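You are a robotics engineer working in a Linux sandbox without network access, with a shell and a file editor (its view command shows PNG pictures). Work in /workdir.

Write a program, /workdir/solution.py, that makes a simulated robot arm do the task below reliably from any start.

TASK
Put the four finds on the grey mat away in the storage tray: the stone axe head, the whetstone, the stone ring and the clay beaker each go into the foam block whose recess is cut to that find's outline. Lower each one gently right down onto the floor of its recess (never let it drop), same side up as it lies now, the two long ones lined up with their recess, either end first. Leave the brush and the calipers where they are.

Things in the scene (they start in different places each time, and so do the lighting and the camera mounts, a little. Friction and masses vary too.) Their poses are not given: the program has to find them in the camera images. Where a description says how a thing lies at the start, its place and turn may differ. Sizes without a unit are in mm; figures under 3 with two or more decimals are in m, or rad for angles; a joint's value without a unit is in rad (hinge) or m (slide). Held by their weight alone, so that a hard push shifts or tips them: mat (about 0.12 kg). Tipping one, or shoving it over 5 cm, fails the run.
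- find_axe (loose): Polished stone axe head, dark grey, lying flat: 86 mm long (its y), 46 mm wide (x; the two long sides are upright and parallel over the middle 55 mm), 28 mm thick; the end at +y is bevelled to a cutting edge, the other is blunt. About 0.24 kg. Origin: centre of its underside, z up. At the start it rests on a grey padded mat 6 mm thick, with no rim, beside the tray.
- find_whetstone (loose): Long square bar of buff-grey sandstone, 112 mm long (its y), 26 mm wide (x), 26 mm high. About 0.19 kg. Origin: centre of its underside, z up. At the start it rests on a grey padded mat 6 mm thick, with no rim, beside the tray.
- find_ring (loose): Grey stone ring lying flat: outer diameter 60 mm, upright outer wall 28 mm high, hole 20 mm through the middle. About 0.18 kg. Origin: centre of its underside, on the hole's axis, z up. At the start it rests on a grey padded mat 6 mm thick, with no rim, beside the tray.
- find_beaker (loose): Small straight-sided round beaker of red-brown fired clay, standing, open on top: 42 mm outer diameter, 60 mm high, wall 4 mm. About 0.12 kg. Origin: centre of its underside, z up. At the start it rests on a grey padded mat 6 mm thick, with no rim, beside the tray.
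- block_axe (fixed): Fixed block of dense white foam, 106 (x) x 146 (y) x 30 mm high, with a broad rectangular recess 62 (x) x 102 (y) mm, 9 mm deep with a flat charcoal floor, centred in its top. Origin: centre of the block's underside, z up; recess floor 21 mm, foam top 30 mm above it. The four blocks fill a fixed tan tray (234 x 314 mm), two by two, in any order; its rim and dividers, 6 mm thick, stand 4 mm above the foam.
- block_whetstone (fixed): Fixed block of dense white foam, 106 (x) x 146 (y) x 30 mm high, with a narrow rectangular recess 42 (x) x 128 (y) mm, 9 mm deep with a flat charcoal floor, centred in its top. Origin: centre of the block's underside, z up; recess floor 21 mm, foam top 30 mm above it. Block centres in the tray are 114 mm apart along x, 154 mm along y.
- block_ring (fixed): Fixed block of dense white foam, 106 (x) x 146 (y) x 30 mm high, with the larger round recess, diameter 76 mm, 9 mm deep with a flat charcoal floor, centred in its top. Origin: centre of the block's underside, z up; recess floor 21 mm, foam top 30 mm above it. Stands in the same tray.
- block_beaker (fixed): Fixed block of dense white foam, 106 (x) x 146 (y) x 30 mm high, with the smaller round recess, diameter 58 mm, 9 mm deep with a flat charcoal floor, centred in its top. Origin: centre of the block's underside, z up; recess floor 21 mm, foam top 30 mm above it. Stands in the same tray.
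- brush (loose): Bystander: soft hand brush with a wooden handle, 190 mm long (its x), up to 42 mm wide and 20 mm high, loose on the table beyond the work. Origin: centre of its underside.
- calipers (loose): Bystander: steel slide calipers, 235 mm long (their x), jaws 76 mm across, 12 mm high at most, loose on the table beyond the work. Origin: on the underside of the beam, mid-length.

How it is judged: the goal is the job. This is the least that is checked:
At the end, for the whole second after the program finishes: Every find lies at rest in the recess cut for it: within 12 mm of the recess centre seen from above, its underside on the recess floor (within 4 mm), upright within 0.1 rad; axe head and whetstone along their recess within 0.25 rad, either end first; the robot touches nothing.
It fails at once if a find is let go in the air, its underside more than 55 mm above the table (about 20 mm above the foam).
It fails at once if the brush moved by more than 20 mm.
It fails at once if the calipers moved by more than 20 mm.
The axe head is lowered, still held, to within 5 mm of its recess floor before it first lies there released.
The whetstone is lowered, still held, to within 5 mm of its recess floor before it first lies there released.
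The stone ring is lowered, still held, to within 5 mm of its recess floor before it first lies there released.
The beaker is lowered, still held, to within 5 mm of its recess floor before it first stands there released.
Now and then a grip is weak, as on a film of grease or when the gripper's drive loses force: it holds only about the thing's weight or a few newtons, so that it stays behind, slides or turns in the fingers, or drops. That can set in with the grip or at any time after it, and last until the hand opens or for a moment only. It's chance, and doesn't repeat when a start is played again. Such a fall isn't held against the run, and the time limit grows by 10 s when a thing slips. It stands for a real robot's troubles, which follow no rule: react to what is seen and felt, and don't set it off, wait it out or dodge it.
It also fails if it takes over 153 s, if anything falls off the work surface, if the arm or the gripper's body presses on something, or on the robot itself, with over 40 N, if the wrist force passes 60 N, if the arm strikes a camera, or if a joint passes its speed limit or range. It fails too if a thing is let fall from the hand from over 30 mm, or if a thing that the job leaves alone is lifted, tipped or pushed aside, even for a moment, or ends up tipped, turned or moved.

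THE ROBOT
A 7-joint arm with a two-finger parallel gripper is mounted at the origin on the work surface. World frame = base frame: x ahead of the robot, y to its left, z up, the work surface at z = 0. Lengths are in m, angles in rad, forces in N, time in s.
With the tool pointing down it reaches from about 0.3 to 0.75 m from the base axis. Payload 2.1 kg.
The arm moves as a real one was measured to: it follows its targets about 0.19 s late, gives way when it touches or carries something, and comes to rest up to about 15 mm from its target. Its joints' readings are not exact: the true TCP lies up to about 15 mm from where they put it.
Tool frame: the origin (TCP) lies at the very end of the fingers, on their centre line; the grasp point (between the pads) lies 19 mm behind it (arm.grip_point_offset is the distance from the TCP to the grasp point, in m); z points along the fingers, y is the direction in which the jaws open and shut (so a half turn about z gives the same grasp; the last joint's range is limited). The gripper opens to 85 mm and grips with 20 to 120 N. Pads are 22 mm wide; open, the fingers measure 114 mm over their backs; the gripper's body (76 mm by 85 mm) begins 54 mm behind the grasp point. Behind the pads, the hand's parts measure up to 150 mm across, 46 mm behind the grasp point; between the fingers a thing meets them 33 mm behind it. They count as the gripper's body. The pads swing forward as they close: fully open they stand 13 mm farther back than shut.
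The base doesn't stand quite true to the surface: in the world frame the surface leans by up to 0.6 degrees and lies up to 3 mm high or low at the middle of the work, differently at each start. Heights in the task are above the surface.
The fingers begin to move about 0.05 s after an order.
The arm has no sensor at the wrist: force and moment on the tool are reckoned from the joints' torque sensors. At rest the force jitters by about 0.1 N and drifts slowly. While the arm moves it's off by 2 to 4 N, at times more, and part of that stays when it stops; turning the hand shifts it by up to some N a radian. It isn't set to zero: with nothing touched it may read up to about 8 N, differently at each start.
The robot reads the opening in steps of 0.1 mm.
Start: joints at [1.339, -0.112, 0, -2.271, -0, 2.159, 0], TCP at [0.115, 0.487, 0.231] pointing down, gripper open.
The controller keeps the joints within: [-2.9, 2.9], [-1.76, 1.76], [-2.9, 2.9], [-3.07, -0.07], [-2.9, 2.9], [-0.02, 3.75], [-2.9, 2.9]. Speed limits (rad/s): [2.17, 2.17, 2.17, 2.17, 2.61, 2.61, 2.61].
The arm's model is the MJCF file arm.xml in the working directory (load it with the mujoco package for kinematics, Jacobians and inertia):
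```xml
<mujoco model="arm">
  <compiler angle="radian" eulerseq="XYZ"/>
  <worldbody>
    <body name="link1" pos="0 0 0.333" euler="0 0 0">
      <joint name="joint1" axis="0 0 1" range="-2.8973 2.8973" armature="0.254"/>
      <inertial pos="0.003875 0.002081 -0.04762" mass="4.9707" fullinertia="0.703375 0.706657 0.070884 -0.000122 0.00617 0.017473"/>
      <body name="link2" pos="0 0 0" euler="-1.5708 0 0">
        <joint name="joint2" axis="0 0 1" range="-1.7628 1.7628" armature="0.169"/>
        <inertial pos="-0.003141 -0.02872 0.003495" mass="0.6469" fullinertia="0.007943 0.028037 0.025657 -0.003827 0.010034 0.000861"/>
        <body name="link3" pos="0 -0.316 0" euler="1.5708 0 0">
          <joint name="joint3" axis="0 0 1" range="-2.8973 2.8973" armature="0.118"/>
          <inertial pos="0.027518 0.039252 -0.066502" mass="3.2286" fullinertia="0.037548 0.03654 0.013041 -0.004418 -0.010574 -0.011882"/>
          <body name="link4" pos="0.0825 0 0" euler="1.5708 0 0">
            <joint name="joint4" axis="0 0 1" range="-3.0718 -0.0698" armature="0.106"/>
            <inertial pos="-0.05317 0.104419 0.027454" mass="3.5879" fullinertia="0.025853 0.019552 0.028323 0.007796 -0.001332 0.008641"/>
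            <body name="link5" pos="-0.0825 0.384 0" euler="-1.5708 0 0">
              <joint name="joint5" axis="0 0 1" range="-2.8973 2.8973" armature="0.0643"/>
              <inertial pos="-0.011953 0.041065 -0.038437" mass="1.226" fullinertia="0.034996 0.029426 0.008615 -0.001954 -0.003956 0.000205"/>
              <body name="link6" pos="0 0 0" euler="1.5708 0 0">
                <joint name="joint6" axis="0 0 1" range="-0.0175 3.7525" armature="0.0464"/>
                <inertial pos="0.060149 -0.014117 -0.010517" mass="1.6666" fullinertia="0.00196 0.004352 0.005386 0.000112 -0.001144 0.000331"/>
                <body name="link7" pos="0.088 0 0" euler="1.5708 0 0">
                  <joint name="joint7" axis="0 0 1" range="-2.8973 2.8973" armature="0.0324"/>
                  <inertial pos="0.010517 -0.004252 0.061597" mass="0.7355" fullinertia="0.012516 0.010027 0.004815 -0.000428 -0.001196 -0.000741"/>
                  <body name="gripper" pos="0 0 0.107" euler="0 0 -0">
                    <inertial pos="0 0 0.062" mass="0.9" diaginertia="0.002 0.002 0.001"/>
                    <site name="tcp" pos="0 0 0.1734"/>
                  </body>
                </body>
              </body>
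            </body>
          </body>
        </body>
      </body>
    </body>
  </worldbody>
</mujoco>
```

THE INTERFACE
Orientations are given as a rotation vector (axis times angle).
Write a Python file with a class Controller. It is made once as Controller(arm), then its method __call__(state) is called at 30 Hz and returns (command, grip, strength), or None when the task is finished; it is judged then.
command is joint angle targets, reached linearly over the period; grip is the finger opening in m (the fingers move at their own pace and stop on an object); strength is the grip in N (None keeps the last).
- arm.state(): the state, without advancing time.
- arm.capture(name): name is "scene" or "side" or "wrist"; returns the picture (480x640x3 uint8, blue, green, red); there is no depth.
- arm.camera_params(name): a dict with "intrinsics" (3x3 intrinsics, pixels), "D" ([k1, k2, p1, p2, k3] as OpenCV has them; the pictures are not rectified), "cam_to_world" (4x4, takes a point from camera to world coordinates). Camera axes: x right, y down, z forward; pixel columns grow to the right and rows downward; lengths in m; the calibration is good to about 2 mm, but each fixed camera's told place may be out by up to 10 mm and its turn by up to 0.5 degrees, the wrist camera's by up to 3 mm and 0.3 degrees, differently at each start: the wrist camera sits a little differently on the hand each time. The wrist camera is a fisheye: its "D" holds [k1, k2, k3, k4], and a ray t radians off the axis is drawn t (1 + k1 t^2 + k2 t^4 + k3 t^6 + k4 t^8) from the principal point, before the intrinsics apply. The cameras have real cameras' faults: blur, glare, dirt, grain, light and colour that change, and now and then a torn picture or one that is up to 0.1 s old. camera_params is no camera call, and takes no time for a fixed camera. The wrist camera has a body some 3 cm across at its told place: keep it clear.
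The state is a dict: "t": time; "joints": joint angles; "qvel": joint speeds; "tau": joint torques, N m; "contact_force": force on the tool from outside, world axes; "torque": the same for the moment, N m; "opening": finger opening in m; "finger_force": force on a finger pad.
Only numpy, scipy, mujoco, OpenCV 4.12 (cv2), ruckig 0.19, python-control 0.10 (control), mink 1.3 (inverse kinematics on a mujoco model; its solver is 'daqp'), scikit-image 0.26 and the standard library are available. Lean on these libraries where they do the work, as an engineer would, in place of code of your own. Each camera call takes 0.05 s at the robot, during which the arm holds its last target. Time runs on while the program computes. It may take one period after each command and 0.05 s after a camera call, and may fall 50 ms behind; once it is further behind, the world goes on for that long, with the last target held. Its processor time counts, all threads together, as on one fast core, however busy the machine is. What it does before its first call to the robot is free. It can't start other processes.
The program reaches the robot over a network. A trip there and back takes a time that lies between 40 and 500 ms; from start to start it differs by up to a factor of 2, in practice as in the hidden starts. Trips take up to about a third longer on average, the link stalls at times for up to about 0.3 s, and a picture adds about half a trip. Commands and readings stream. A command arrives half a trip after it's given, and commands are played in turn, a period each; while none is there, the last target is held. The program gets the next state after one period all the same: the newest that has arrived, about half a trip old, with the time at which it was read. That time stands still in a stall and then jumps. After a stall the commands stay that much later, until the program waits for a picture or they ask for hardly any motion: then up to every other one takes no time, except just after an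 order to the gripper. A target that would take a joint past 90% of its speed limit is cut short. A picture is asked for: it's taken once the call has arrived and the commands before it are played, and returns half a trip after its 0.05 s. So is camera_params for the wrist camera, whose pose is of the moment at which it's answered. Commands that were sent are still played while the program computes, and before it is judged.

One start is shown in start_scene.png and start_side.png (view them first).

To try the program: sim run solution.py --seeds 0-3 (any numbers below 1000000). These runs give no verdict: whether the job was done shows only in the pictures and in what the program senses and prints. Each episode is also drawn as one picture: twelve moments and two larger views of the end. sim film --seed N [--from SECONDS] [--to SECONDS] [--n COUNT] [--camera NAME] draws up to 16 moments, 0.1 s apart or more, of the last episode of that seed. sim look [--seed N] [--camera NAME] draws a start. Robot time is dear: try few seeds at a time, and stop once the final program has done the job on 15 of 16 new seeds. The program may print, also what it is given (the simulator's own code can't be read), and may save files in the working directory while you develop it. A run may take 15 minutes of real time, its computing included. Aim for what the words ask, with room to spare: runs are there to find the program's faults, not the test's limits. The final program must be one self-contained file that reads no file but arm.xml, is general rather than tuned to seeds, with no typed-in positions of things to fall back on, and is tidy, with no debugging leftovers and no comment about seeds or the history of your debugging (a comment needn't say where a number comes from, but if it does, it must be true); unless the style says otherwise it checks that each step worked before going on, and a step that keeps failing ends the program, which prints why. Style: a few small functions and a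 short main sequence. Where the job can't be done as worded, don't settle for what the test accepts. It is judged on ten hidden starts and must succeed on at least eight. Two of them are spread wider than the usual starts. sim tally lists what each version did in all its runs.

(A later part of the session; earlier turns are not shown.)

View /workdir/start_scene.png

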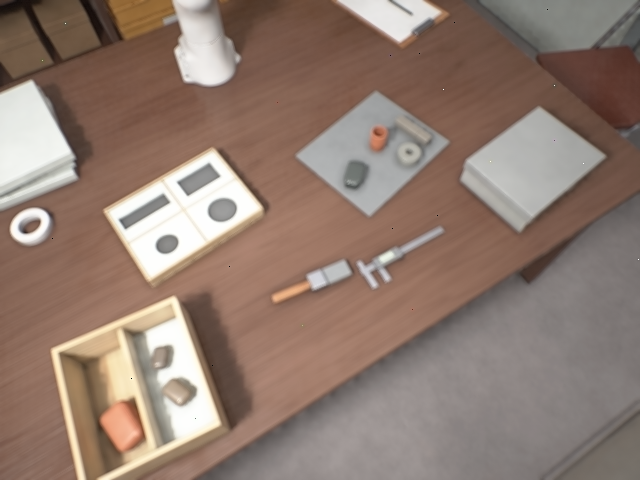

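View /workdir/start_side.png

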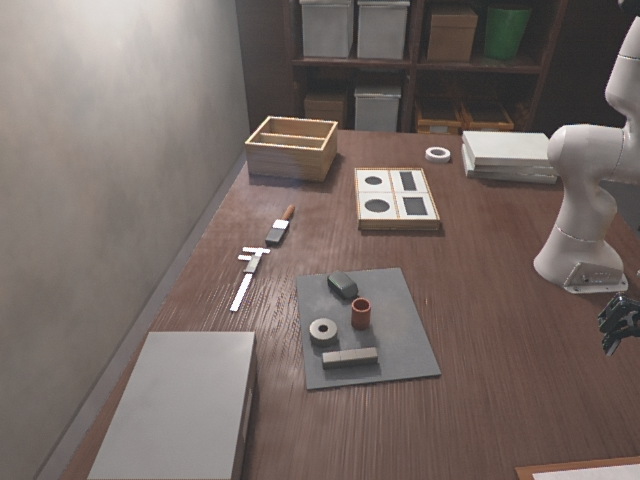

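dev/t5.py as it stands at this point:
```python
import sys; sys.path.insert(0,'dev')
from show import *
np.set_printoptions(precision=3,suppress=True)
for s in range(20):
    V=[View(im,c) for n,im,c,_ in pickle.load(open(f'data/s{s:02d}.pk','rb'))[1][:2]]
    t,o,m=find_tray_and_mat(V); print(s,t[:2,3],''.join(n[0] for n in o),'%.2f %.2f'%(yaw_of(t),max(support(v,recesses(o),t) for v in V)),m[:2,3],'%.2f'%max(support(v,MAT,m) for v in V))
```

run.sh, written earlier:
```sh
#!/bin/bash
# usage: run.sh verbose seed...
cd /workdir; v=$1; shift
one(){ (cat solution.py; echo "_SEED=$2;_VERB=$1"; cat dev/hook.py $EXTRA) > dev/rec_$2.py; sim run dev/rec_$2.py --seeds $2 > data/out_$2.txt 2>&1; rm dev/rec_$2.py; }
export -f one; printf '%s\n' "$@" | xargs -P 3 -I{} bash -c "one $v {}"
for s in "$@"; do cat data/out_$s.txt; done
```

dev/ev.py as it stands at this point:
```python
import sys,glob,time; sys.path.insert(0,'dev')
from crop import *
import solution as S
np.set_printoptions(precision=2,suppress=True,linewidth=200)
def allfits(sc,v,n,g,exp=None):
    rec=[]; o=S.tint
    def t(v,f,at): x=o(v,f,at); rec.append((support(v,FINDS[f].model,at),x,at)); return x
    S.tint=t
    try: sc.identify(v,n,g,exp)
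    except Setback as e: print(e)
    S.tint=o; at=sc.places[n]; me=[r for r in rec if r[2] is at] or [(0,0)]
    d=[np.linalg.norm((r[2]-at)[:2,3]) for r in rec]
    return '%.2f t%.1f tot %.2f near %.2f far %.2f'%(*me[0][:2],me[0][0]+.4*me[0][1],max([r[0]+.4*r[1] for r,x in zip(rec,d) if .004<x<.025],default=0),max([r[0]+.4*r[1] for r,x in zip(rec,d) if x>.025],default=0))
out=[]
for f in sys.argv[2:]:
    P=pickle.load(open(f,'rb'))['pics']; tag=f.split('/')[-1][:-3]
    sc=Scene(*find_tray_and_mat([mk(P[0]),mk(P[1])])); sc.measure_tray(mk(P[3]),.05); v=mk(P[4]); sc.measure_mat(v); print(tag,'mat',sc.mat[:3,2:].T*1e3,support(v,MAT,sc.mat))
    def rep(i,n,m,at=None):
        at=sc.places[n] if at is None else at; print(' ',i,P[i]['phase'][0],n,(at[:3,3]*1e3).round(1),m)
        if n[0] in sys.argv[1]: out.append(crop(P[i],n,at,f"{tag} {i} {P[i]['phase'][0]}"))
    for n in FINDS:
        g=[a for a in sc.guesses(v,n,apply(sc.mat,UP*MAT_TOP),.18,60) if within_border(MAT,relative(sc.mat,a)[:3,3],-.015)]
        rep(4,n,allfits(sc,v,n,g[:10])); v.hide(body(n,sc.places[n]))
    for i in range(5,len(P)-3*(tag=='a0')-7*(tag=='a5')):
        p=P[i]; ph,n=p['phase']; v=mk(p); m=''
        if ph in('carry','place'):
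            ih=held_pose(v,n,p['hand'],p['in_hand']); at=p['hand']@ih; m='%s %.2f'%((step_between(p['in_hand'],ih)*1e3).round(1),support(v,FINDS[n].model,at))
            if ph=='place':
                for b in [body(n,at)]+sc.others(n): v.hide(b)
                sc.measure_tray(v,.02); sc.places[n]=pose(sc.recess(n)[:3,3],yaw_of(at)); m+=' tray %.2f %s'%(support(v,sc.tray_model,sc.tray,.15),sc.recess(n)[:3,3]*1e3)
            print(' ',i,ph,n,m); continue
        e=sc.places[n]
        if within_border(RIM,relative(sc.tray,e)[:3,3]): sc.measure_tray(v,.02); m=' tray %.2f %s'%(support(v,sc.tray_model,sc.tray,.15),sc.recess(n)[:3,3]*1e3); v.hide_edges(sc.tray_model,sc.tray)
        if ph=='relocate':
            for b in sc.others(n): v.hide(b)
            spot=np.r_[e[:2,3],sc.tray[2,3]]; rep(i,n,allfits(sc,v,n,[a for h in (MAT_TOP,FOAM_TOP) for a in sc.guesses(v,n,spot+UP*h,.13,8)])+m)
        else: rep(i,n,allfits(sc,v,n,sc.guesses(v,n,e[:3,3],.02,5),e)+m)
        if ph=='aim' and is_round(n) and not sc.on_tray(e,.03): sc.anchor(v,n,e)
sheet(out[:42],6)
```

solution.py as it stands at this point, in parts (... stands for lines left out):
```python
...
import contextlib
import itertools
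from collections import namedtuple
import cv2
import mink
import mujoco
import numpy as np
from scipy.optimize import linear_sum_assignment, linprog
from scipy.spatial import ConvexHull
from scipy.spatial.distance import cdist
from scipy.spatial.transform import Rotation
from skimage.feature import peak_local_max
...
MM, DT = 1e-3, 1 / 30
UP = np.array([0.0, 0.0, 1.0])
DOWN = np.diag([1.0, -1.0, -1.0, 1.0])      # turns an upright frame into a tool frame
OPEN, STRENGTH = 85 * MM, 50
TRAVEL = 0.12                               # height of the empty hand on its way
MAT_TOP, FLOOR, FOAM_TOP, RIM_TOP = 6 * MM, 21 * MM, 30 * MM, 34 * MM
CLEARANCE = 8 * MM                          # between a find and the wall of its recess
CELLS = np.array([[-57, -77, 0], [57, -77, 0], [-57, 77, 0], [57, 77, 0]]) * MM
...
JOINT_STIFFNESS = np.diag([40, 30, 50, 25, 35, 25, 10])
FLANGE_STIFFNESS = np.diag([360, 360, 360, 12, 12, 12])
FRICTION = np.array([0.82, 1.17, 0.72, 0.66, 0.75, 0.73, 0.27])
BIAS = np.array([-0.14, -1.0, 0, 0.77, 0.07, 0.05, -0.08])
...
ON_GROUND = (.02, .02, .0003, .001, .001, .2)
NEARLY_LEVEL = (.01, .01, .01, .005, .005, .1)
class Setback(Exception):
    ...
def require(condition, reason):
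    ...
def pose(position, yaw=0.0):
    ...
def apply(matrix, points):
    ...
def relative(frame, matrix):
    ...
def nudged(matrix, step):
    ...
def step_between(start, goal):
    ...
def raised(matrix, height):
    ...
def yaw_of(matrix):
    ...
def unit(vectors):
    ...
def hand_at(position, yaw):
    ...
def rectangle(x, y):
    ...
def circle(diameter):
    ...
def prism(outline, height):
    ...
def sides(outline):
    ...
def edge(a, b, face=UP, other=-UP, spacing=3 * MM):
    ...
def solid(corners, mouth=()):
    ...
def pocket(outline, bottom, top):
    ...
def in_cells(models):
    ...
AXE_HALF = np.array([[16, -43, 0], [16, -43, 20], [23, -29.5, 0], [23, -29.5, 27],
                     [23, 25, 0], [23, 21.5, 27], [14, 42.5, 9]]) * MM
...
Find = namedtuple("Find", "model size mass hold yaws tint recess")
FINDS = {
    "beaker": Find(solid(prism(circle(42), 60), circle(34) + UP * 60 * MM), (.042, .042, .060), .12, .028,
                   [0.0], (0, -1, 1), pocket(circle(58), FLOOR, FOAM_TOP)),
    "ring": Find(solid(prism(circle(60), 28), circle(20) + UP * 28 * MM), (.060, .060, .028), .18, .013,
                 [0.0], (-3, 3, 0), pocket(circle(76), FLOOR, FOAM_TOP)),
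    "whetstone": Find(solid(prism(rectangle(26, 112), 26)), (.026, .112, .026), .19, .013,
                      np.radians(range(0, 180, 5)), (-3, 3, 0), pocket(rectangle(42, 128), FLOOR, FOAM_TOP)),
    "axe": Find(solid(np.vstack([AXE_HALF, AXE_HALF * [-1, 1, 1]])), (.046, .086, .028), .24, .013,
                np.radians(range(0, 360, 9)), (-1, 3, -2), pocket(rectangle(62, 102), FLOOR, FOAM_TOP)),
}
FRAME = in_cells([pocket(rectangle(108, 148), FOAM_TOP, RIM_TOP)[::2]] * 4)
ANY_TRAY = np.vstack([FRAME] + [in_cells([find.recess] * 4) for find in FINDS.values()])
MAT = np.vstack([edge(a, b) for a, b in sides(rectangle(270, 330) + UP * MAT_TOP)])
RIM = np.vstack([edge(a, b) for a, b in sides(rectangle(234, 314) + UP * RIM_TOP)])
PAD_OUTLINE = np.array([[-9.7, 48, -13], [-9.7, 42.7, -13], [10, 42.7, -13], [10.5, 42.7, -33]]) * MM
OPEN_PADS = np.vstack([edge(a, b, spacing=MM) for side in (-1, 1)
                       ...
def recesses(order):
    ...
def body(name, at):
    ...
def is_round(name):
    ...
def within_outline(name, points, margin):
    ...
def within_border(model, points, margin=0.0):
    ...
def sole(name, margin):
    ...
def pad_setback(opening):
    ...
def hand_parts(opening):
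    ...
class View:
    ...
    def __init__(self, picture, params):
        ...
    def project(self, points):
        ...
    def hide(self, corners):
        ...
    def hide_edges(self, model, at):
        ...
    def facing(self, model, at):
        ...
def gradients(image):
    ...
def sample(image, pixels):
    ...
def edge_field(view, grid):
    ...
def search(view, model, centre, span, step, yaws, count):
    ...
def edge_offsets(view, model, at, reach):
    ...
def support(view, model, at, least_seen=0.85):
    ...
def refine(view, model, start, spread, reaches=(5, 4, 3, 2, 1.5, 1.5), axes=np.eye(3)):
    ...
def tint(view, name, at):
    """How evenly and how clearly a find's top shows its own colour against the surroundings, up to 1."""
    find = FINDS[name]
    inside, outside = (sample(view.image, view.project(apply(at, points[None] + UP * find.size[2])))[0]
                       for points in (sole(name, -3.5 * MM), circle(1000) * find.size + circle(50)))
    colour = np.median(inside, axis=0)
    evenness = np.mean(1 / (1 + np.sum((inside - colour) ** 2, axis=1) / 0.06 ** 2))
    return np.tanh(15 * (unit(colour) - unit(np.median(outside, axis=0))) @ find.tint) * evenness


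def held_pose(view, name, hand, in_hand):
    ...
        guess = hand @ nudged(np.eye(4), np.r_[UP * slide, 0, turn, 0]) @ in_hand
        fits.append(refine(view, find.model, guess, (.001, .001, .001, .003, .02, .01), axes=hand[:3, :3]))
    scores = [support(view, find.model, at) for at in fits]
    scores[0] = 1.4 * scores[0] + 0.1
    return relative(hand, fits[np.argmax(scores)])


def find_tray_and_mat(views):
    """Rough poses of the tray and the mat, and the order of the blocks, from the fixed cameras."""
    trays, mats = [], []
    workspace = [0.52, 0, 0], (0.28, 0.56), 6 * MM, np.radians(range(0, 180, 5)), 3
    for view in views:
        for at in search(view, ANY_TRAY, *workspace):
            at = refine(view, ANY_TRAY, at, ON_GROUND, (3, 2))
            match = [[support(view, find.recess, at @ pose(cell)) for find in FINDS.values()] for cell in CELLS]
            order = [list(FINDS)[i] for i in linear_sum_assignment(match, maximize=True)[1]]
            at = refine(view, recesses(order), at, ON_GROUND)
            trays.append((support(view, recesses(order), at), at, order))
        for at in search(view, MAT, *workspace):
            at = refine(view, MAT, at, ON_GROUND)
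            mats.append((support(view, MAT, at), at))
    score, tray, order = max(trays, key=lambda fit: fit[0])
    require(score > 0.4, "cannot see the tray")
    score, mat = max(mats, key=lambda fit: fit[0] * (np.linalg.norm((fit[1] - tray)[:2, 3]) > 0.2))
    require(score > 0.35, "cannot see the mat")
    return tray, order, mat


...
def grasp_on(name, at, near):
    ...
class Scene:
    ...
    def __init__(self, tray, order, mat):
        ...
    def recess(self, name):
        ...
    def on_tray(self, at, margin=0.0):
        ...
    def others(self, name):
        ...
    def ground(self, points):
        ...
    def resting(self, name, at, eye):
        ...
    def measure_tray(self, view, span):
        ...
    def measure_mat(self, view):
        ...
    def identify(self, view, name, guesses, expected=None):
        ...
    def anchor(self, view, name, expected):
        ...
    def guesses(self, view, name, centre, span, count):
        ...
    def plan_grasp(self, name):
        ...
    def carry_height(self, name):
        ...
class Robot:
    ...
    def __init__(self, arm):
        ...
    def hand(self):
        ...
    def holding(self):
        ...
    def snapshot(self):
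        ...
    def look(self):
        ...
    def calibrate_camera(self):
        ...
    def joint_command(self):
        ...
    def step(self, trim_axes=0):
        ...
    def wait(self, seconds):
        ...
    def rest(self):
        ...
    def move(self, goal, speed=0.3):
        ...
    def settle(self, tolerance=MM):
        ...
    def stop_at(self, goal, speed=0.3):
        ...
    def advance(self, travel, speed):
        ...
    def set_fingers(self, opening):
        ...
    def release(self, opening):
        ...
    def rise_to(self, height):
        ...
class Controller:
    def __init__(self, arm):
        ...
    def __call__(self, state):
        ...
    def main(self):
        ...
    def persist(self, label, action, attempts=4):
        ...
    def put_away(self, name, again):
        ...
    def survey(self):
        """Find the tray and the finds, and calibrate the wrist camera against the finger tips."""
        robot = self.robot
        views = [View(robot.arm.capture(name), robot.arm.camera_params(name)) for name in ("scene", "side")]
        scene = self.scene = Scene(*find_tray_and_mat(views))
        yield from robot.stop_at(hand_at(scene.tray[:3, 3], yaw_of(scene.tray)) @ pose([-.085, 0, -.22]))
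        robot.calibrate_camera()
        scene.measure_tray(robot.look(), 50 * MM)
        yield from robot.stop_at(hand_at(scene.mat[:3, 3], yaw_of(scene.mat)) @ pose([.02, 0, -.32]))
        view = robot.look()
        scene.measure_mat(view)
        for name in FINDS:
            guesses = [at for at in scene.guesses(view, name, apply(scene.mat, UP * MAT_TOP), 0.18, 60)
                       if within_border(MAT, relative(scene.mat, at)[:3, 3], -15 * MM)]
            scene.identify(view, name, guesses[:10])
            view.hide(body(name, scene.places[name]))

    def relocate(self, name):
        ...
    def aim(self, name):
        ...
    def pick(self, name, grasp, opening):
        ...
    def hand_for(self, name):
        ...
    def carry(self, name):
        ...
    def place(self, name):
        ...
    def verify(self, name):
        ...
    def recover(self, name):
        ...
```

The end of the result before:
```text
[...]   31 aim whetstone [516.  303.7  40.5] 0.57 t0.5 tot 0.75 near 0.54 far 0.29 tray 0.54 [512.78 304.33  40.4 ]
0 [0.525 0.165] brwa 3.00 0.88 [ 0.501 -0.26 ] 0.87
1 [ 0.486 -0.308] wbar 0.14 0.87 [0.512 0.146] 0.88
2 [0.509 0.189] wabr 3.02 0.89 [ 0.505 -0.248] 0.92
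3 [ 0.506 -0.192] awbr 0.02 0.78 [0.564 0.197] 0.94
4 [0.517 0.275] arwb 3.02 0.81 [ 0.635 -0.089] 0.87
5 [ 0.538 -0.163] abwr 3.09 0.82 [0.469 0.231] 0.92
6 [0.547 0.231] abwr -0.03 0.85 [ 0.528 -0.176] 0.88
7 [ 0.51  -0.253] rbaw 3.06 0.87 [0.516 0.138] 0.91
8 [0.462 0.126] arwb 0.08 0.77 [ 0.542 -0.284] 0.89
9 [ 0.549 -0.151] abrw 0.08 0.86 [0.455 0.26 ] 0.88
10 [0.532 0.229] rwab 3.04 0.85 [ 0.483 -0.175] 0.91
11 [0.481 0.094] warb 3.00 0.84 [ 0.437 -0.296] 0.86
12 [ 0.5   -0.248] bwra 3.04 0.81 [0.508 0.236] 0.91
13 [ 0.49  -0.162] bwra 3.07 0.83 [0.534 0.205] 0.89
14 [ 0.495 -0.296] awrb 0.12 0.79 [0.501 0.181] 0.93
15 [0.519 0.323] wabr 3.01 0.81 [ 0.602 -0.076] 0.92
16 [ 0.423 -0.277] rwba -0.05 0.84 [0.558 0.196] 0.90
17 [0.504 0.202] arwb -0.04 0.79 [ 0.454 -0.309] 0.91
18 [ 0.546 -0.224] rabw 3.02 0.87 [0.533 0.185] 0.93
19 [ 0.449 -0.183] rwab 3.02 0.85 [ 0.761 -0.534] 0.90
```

```bash
cd /workdir; python - <<'E'
s=open('solution.py').read()
def rep(a,b):
    global s
    assert a in s,a; s=s.replace(a,b)
rep("np.tanh(15 * (unit(colour) - unit(np.median(outside, axis=0))) @ find.tint) * evenness","np.tanh(20 * np.percentile((unit(colour) - unit(outside)) @ find.tint, 30)) * (0.3 + 0.7 * evenness)")
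rep("    score, mat = max(mats, key=lambda fit: fit[0] * (np.linalg.norm((fit[1] - tray)[:2, 3]) > 0.2))\n",
"""    mats = [(score, at) for score, at in mats if np.linalg.norm((at - tray)[:2, 3]) > 0.2]
    score, mat = max(mats, key=lambda fit: fit[0], default=(0, None))
""")
rep("    workspace = [0.52, 0, 0], (0.28, 0.56), 6 * MM, np.radians(range(0, 180, 5)), 3\n","")
rep("search(view, ANY_TRAY, *workspace)","search_workspace(view, ANY_TRAY)")
rep("search(view, MAT, *workspace)","search_workspace(view, MAT)")
rep("max(trays, key=lambda fit: fit[0])","max(trays, key=lambda fit: fit[0], default=(0, None, None))")
rep("def find_tray_and_mat",'''def search_workspace(view, model):
    """The best few poses of a large thing on the table within the arm's reach."""
    spots = search(view, model, [0.48, 0, 0], (0.28, 0.6), 6 * MM, np.radians(range(0, 180, 5)), 20)
    return [at for at in spots if np.linalg.norm(at[:2, 3]) < 0.75][:4]


def find_tray_and_mat''')
rep("        scene.measure_mat(view)\n","        scene.measure_mat(view)\n        view.hide_edges(MAT, scene.mat)\n")
rep("if within_border(MAT, relative(scene.mat, at)[:3, 3], -15 * MM)]","if np.all(within_border(MAT, body(name, relative(scene.mat, at)), 12 * MM))]")
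open('solution.py','w').write(s)
s=open('dev/ev.py').read()
rep("if within_border(MAT,relative(sc.mat,a)[:3,3],-.015)]","if np.all(within_border(MAT,body(n,relative(sc.mat,a)),.012))]")
rep("support(v,MAT,sc.mat))\n","support(v,MAT,sc.mat)); v.hide_edges(MAT,sc.mat)\n")
open('dev/ev.py','w').write(s)
E
OMP_NUM_THREADS=1 python dev/ev.py wa data/old/a*.pk | grep -E "survey" ; OMP_NUM_THREADS=1 python dev/t5.py | tail -4; time dev/run.sh 1 5 2 3
```

```text
  4 survey beaker [ 613.7 -330.5   16.3] 0.67 t0.4 tot 0.83 near 0.43 far 0.26
  4 survey ring [ 567.2 -201.9   14.8] 0.74 t0.8 tot 1.04 near 0.29 far 0.48
  4 survey whetstone [ 445.5 -370.7   14.9] 0.59 t0.9 tot 0.95 near 0.72 far 0.29
  4 survey axe [ 512.3 -307.2   15.1] 0.58 t0.5 tot 0.76 near 0.58 far 0.31
  4 survey beaker [523.8  24.7  14.1] 0.73 t0.4 tot 0.90 near 0.39 far 0.52
  4 survey ring [502.9 254.5  12.4] 0.84 t0.7 tot 1.14 near 0.43 far 0.62
  4 survey whetstone [627.  128.3  14.8] 0.66 t0.8 tot 0.97 near 0.79 far 0.41
  4 survey axe [502.5 144.1  13.1] 0.43 t0.6 tot 0.67 near 0.56 far 0.36
  4 survey beaker [470.  106.9  12.3] 0.74 t0.4 tot 0.89 near 0.46 far 0.42
  4 survey ring [437.  347.5  12.5] 0.74 t0.7 tot 1.01 near 0.46 far 0.60
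  4 survey whetstone [440.2 268.3  12.4] 0.62 t0.7 tot 0.91 near 0.81 far 0.74
  4 survey axe [580.5 271.1  14.3] 0.41 t0.5 tot 0.63 near 0.55 far 0.42
  4 survey beaker [ 542.3 -294.1   16.7] 0.65 t0.4 tot 0.83 near 0.39 far 0.28
  4 survey ring [586.4 -91.4  15.6] 0.68 t0.7 tot 0.94 near 0.39 far 0.52
  4 survey whetstone [ 494.7 -225.7   15.6] 0.58 t0.9 tot 0.95 near 0.81 far 0.59
  4 survey axe [ 618.6 -259.5   17.2] 0.43 t0.7 tot 0.71 near 0.39 far 0.36
16 [ 0.423 -0.277] rwba -0.05 0.84 [0.558 0.196] 0.90
17 [0.504 0.202] arwb -0.04 0.79 [ 0.454 -0.309] 0.91
18 [ 0.546 -0.224] rabw 3.02 0.87 [0.533 0.185] 0.93
19 [ 0.449 -0.183] rwab 3.02 0.85 [0.547 0.193] 0.89
seed 5: ran (107.38 s, 5.88 s of it while the program computed)
  peaks (forces smoothed over 0.04 s; joint_speed as a share of its limit): {'wrist_N': 8.03, 'joint_speed': 0.58}
  printed:
    0.1 survey None open 85.4 ff 0
        id beaker [470.3 106.5  12.7 -13.7  -1.4 -10.6] sup 0.69 tint 0.39
        id ring [437.1 347.3  12.9 -13.3  -3.2  11.1] sup 0.76 tint 0.68
        id whetstone [440.8 268.2  12.7 -13.4  -2.9  97.5] sup 0.62 tint 0.73
        id axe [580.2 271.1  14.7 -13.4  -3.1  58. ] sup 0.43 tint 0.51
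    8.8 aim beaker open 85.0 ff 0
        id beaker [462.3 107.5  12.5 -13.7  -1.5  -6.8] sup 0.64 tint 0.45
    12.6 pick beaker open 85.0 ff 0
    16.8 carry beaker open 40.3 ff 50
        held beaker [-0.2 -0.1  0.1  0.3  1.3  0.1] 0.44
    21.7 place beaker open 40.2 ff 50
        held beaker [-0.5 -0.4 -0.   0.7  1.4  0.4] 0.39
        touch beaker True [ 0.4  0.5  0.1  5.6 -5.2] inhand [-0.5 -0.4 27.1]
    26.1 verify beaker open 60.0 ff 0
        IN RECESS beaker [ 0.9 -0.7 -0.1  0.1  0.1 -6.8] sup 0.68
    28.1 aim axe open 85.0 ff 0
        id axe [573.4 273.   12.4 -13.3  -2.9  58.3] sup 0.21 tint 0.76
    31.7 pick axe open 85.0 ff 0
    36.1 recover axe open 45.6 ff 15
    38.0 s, axe: the grip is too weak to lift it
    38.0 relocate axe open 59.6 ff 0
        id axe [575.2 277.8  12.5 -13.4  -2.9  58. ] sup 0.40 tint 0.53
    40.1 aim axe open 85.0 ff 0
        id axe [572.9 274.6  12.5 -13.5  -2.5  51.2] sup 0.41 tint 0.74
    43.3 pick axe open 85.0 ff 0
    47.1 carry axe open 46.1 ff 49
        held axe [-1.7  1.   0.  -0.   0.1 -3.7] 0.29
    52.2 place axe open 45.9 ff 49
        held axe [-1.6 -0.5  0.1  0.1  0.3  1.5] 0.18
        touch axe True [ 1.4  0.1 -2.7  8.2 -8.1] inhand [-1.5 -0.5 11.8]
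    57.0 verify axe open 64.0 ff 0
        IN RECESS axe [ 3.5  2.1 -0.  -0.  -0.   6.5] sup 0.15
    59.3 aim ring open 85.0 ff 0
        id ring [430.9 354.2  10.8 -13.5  -2.2  -4.7] sup 0.70 tint 0.36
    64.6 pick ring open 85.0 ff 0
    68.2 carry ring open 58.7 ff 54
        held ring [ 0.7 -0.3 -0.6 -0.4  0.   0.1] 0.56
    75.5 place ring open 58.7 ff 54
        held ring [ 0.5 -0.2 -0.6 -0.1  0.9 -0.1] 0.51
        touch ring True [ 0.8 -0.1 -1.7  9.4 -6. ] inhand [-0.1 -0.2  9.1]
    80.0 verify ring open 77.9 ff 0
        IN RECESS ring [ 1.5 -1.3  0.  -0.4 -0.9  7.4] sup 0.62
    82.2 aim whetstone open 85.0 ff 0
        id whetstone [434.3 272.2  11.3 -13.4  -2.8  97.8] sup 0.67 tint 0.48
    86.4 pick whetstone open 85.0 ff 0
    91.1 carry whetstone open 24.6 ff 53
        held whetstone [-0.3 -0.1  0.   0.1  0.   0.6] 0.44
    98.8 place whetstone open 24.6 ff 52
        held whetstone [-1.3  0.4  0.1  0.2  0.1  0.4] 0.39
        touch whetstone True [ -0.1   0.2  -2.3  17.8 -10.4] inhand [-2.   0.4 13.5]
    103.5 verify whetstone open 44.0 ff 0
        IN RECESS whetstone [ 1.  -0.4 -0.1 -0.1 -0.1  0.7] sup 0.62
    All four finds are in their recesses.
    mount [ 1.4 -0.9 -1.4]
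seed 5 drawn, picture: /workdir/pics/film_33_5.png
1 run
seed 2: ran (101.87 s, 4.68 s of it while the program computed)
  peaks (forces smoothed over 0.04 s; joint_speed as a share of its limit): {'wrist_N': 14.43, 'joint_speed': 1.0}
  printed:
    0.0 survey None open 85.4 ff 0
        id beaker [ 553.7 -249.1   11.3  -12.4    8.    -2.3] sup 0.74 tint 0.43
        id ring [ 520.2 -136.6    9.9  -12.5    7.8    8.6] sup 0.73 tint 0.50
        id whetstone [ 431.4 -327.    10.4  -12.1    8.4   21.7] sup 0.62 tint 0.93
        id axe [ 525.1 -353.6   11.8  -12.2    8.3   16.6] sup 0.60 tint 0.68
    7.4 aim beaker open 85.0 ff 0
        id beaker [ 551.4 -241.5   11.1  -12.1    8.5    5.7] sup 0.69 tint 0.38
    11.3 pick beaker open 85.0 ff 0
    15.5 carry beaker open 40.6 ff 51
        held beaker [-0.7 -0.2  0.1  0.5  1.   0. ] 0.44
    20.6 place beaker open 40.6 ff 51
        held beaker [-0.6  0.1  0.1  0.3  0.7 -0.2] 0.44
        touch beaker True [ -0.4   0.9   1.5 -14.   -7.5] inhand [-0.5  0.1 26.8]
    24.3 verify beaker open 60.0 ff 0
        IN RECESS beaker [  -1.6    0.8   -0.    -0.7    1.9 -165.4] sup 0.72
    26.3 aim whetstone open 85.0 ff 0
        id whetstone [ 426.1 -319.5    9.1  -12.1    8.4   22.4] sup 0.50 tint 0.69
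    30.1 pick whetstone open 85.0 ff 0
    35.6 carry whetstone open 24.6 ff 52
        held whetstone [ 0.2  0.1  0.1 -0.1  0.1  0.3] 0.30
    43.6 place whetstone open 24.6 ff 52
        held whetstone [1.4 0.3 0.2 0.  0.3 7.1] 0.41
        touch whetstone True [-0.8 -0.3  3.3 -5.  -3.8] inhand [ 1.1  0.3 13.5]
    48.5 verify whetstone open 44.0 ff 0
        IN RECESS whetstone [-2.5  0.5  0.   0.   0.   0.4] sup 0.67
    50.6 aim axe open 85.0 ff 0
        id axe [ 519.5 -347.2   10.4  -12.1    8.5   16.9] sup 0.47 tint 0.51
    54.7 pick axe open 85.0 ff 0
    60.5 carry axe open 44.6 ff 54
        held axe [-3.2  0.7  0.4 -0.2  0.1 -1.1] 0.29
    67.9 place axe open 44.1 ff 55
        held axe [-0.2  0.3 -0.1  0.2  0.5  0.8] 0.34
        touch axe True [-0.6 -0.4  5.8  0.3  0.3] inhand [-0.5  0.3 11.3]
        held axe [-2.5  0.8  0.2 -0.   0.2 -1. ] 0.40
        touch axe True [-0.4 -1.   6.  -2.2 -1. ] inhand [-3.   1.1 11.5]
    78.0 recover axe open 44.1 ff 55
    81.3 s, axe: it does not go down onto the floor of its recess
    81.3 relocate axe open 58.2 ff 0
    87.4 recover axe open 85.0 ff 0
    88.4 s, axe: the arm does not reach its target
    88.4 relocate axe open 85.0 ff 0
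    94.5 recover axe open 85.0 ff 0
    95.4 s, axe: the arm does not reach its target
    95.4 relocate axe open 85.0 ff 0
    99.5 recover axe open 85.0 ff 0
    100.5 s, axe: the arm does not reach its target
    Stopped: axe failed 4 times
    mount [-3.  -1.3 -0.1]
seed 2 drawn, picture: /workdir/pics/film_31_2.png
1 run
seed 3: ran (93.72 s, 5.86 s of it while the program computed)
  peaks (forces smoothed over 0.04 s; joint_speed as a share of its limit): {'wrist_N': 7.24, 'joint_speed': 0.58}
  printed:
    0.1 survey None open 85.4 ff 0
        id beaker [521.9 266.6   9.9 -15.7   1.    5.4] sup 0.73 tint 0.42
        id ring [638.5 299.2  11.7 -15.7   0.9   6.5] sup 0.74 tint 0.56
        id whetstone [598.5 104.8  11.4 -15.5   1.6 146.3] sup 0.57 tint 0.78
        id axe [514.4 145.8  10.1 -15.7   1.2 175.9] sup 0.49 tint 0.39
    9.4 aim beaker open 85.0 ff 0
        id beaker [514.9 273.8   9.7 -15.7   1.   12. ] sup 0.73 tint 0.54
    13.4 pick beaker open 85.0 ff 0
    17.6 carry beaker open 41.4 ff 51
        held beaker [ 0.3 -0.1  0.2 -0.3  1.1 -0. ] 0.50
    23.2 place beaker open 41.4 ff 51
        held beaker [ 0.  -0.2  0.1 -0.6  1.2  0. ] 0.51
        touch beaker True [ 0.3 -0.2 -2.9  2.3 -2.9] inhand [ 0.  -0.2 26.9]
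    27.3 verify beaker open 60.0 ff 0
        IN RECESS beaker [-1.  -1.3 -0.1  0.3  0.5 -1.8] sup 0.59
    29.3 aim axe open 85.0 ff 0
        id axe [505.4 151.2   8.1 -15.6   1.7 177.3] sup 0.40 tint 0.28
    32.7 pick axe open 85.0 ff 0
    38.1 carry axe open 44.6 ff 54
        held axe [ 0.3  0.  -0.1 -0.1 -0.2 -0.7] 0.29
    44.8 place axe open 44.6 ff 54
        held axe [ 0.3 -0.3  0.2 -0.2 -0.3 -0.1] 0.24
        touch axe True [ 1.4 -0.7 -0.4 -6.4  1.6] inhand [ 0.  -0.3 11.5]
    49.4 verify axe open 64.0 ff 0
        IN RECESS axe [ 2.6  0.5 -0.   0.1 -0.  -1.4] sup 0.43
    51.5 aim whetstone open 85.0 ff 0
        id whetstone [590.9 106.5   9.4 -15.6   1.6 147.2] sup 0.48 tint 0.71
    55.2 pick whetstone open 85.0 ff 0
    59.0 carry whetstone open 24.6 ff 52
        held whetstone [-0.1 -0.2  0.3 -0.1  0.7  1.5] 0.33
    64.1 place whetstone open 24.6 ff 52
        held whetstone [ 1.1  0.1 -0.2  0.  -0.6  1.2] 0.42
        touch whetstone True [ 0.5 -0.   3.6 -0.9 -4.9] inhand [ 1.   0.1 13.4]
    68.1 verify whetstone open 44.0 ff 0
        IN RECESS whetstone [   1.1   -0.3    0.1   -0.     0.  -179.7] sup 0.72
    70.2 aim ring open 85.0 ff 0
        id ring [632.3 304.    9.6 -15.7   1.4  11.3] sup 0.77 tint 0.54
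    74.4 pick ring open 85.0 ff 0
    79.8 carry ring open 57.4 ff 54
        held ring [-0.1 -0.1 -1.1 -0.   0.2  0.1] 0.59
    85.4 place ring open 57.4 ff 54
        held ring [-0.4 -0.7 -0.7 -0.4  0.4  0.2] 0.59
        touch ring True [ 0.2  0.3 -2.1  1.7 -0.7] inhand [-1.2 -0.7  8.2]
    89.9 verify ring open 77.9 ff 0
        IN RECESS ring [-0.2 -1.5  0.  -0.1 -0.  -2.3] sup 0.77
    All four finds are in their recesses.
    mount [-0.  -1.6  2. ]
seed 3 drawn, picture: /workdir/pics/film_32_3.png
1 run

real	2m51.711s
user	0m0.170s
sys	0m0.058s
```

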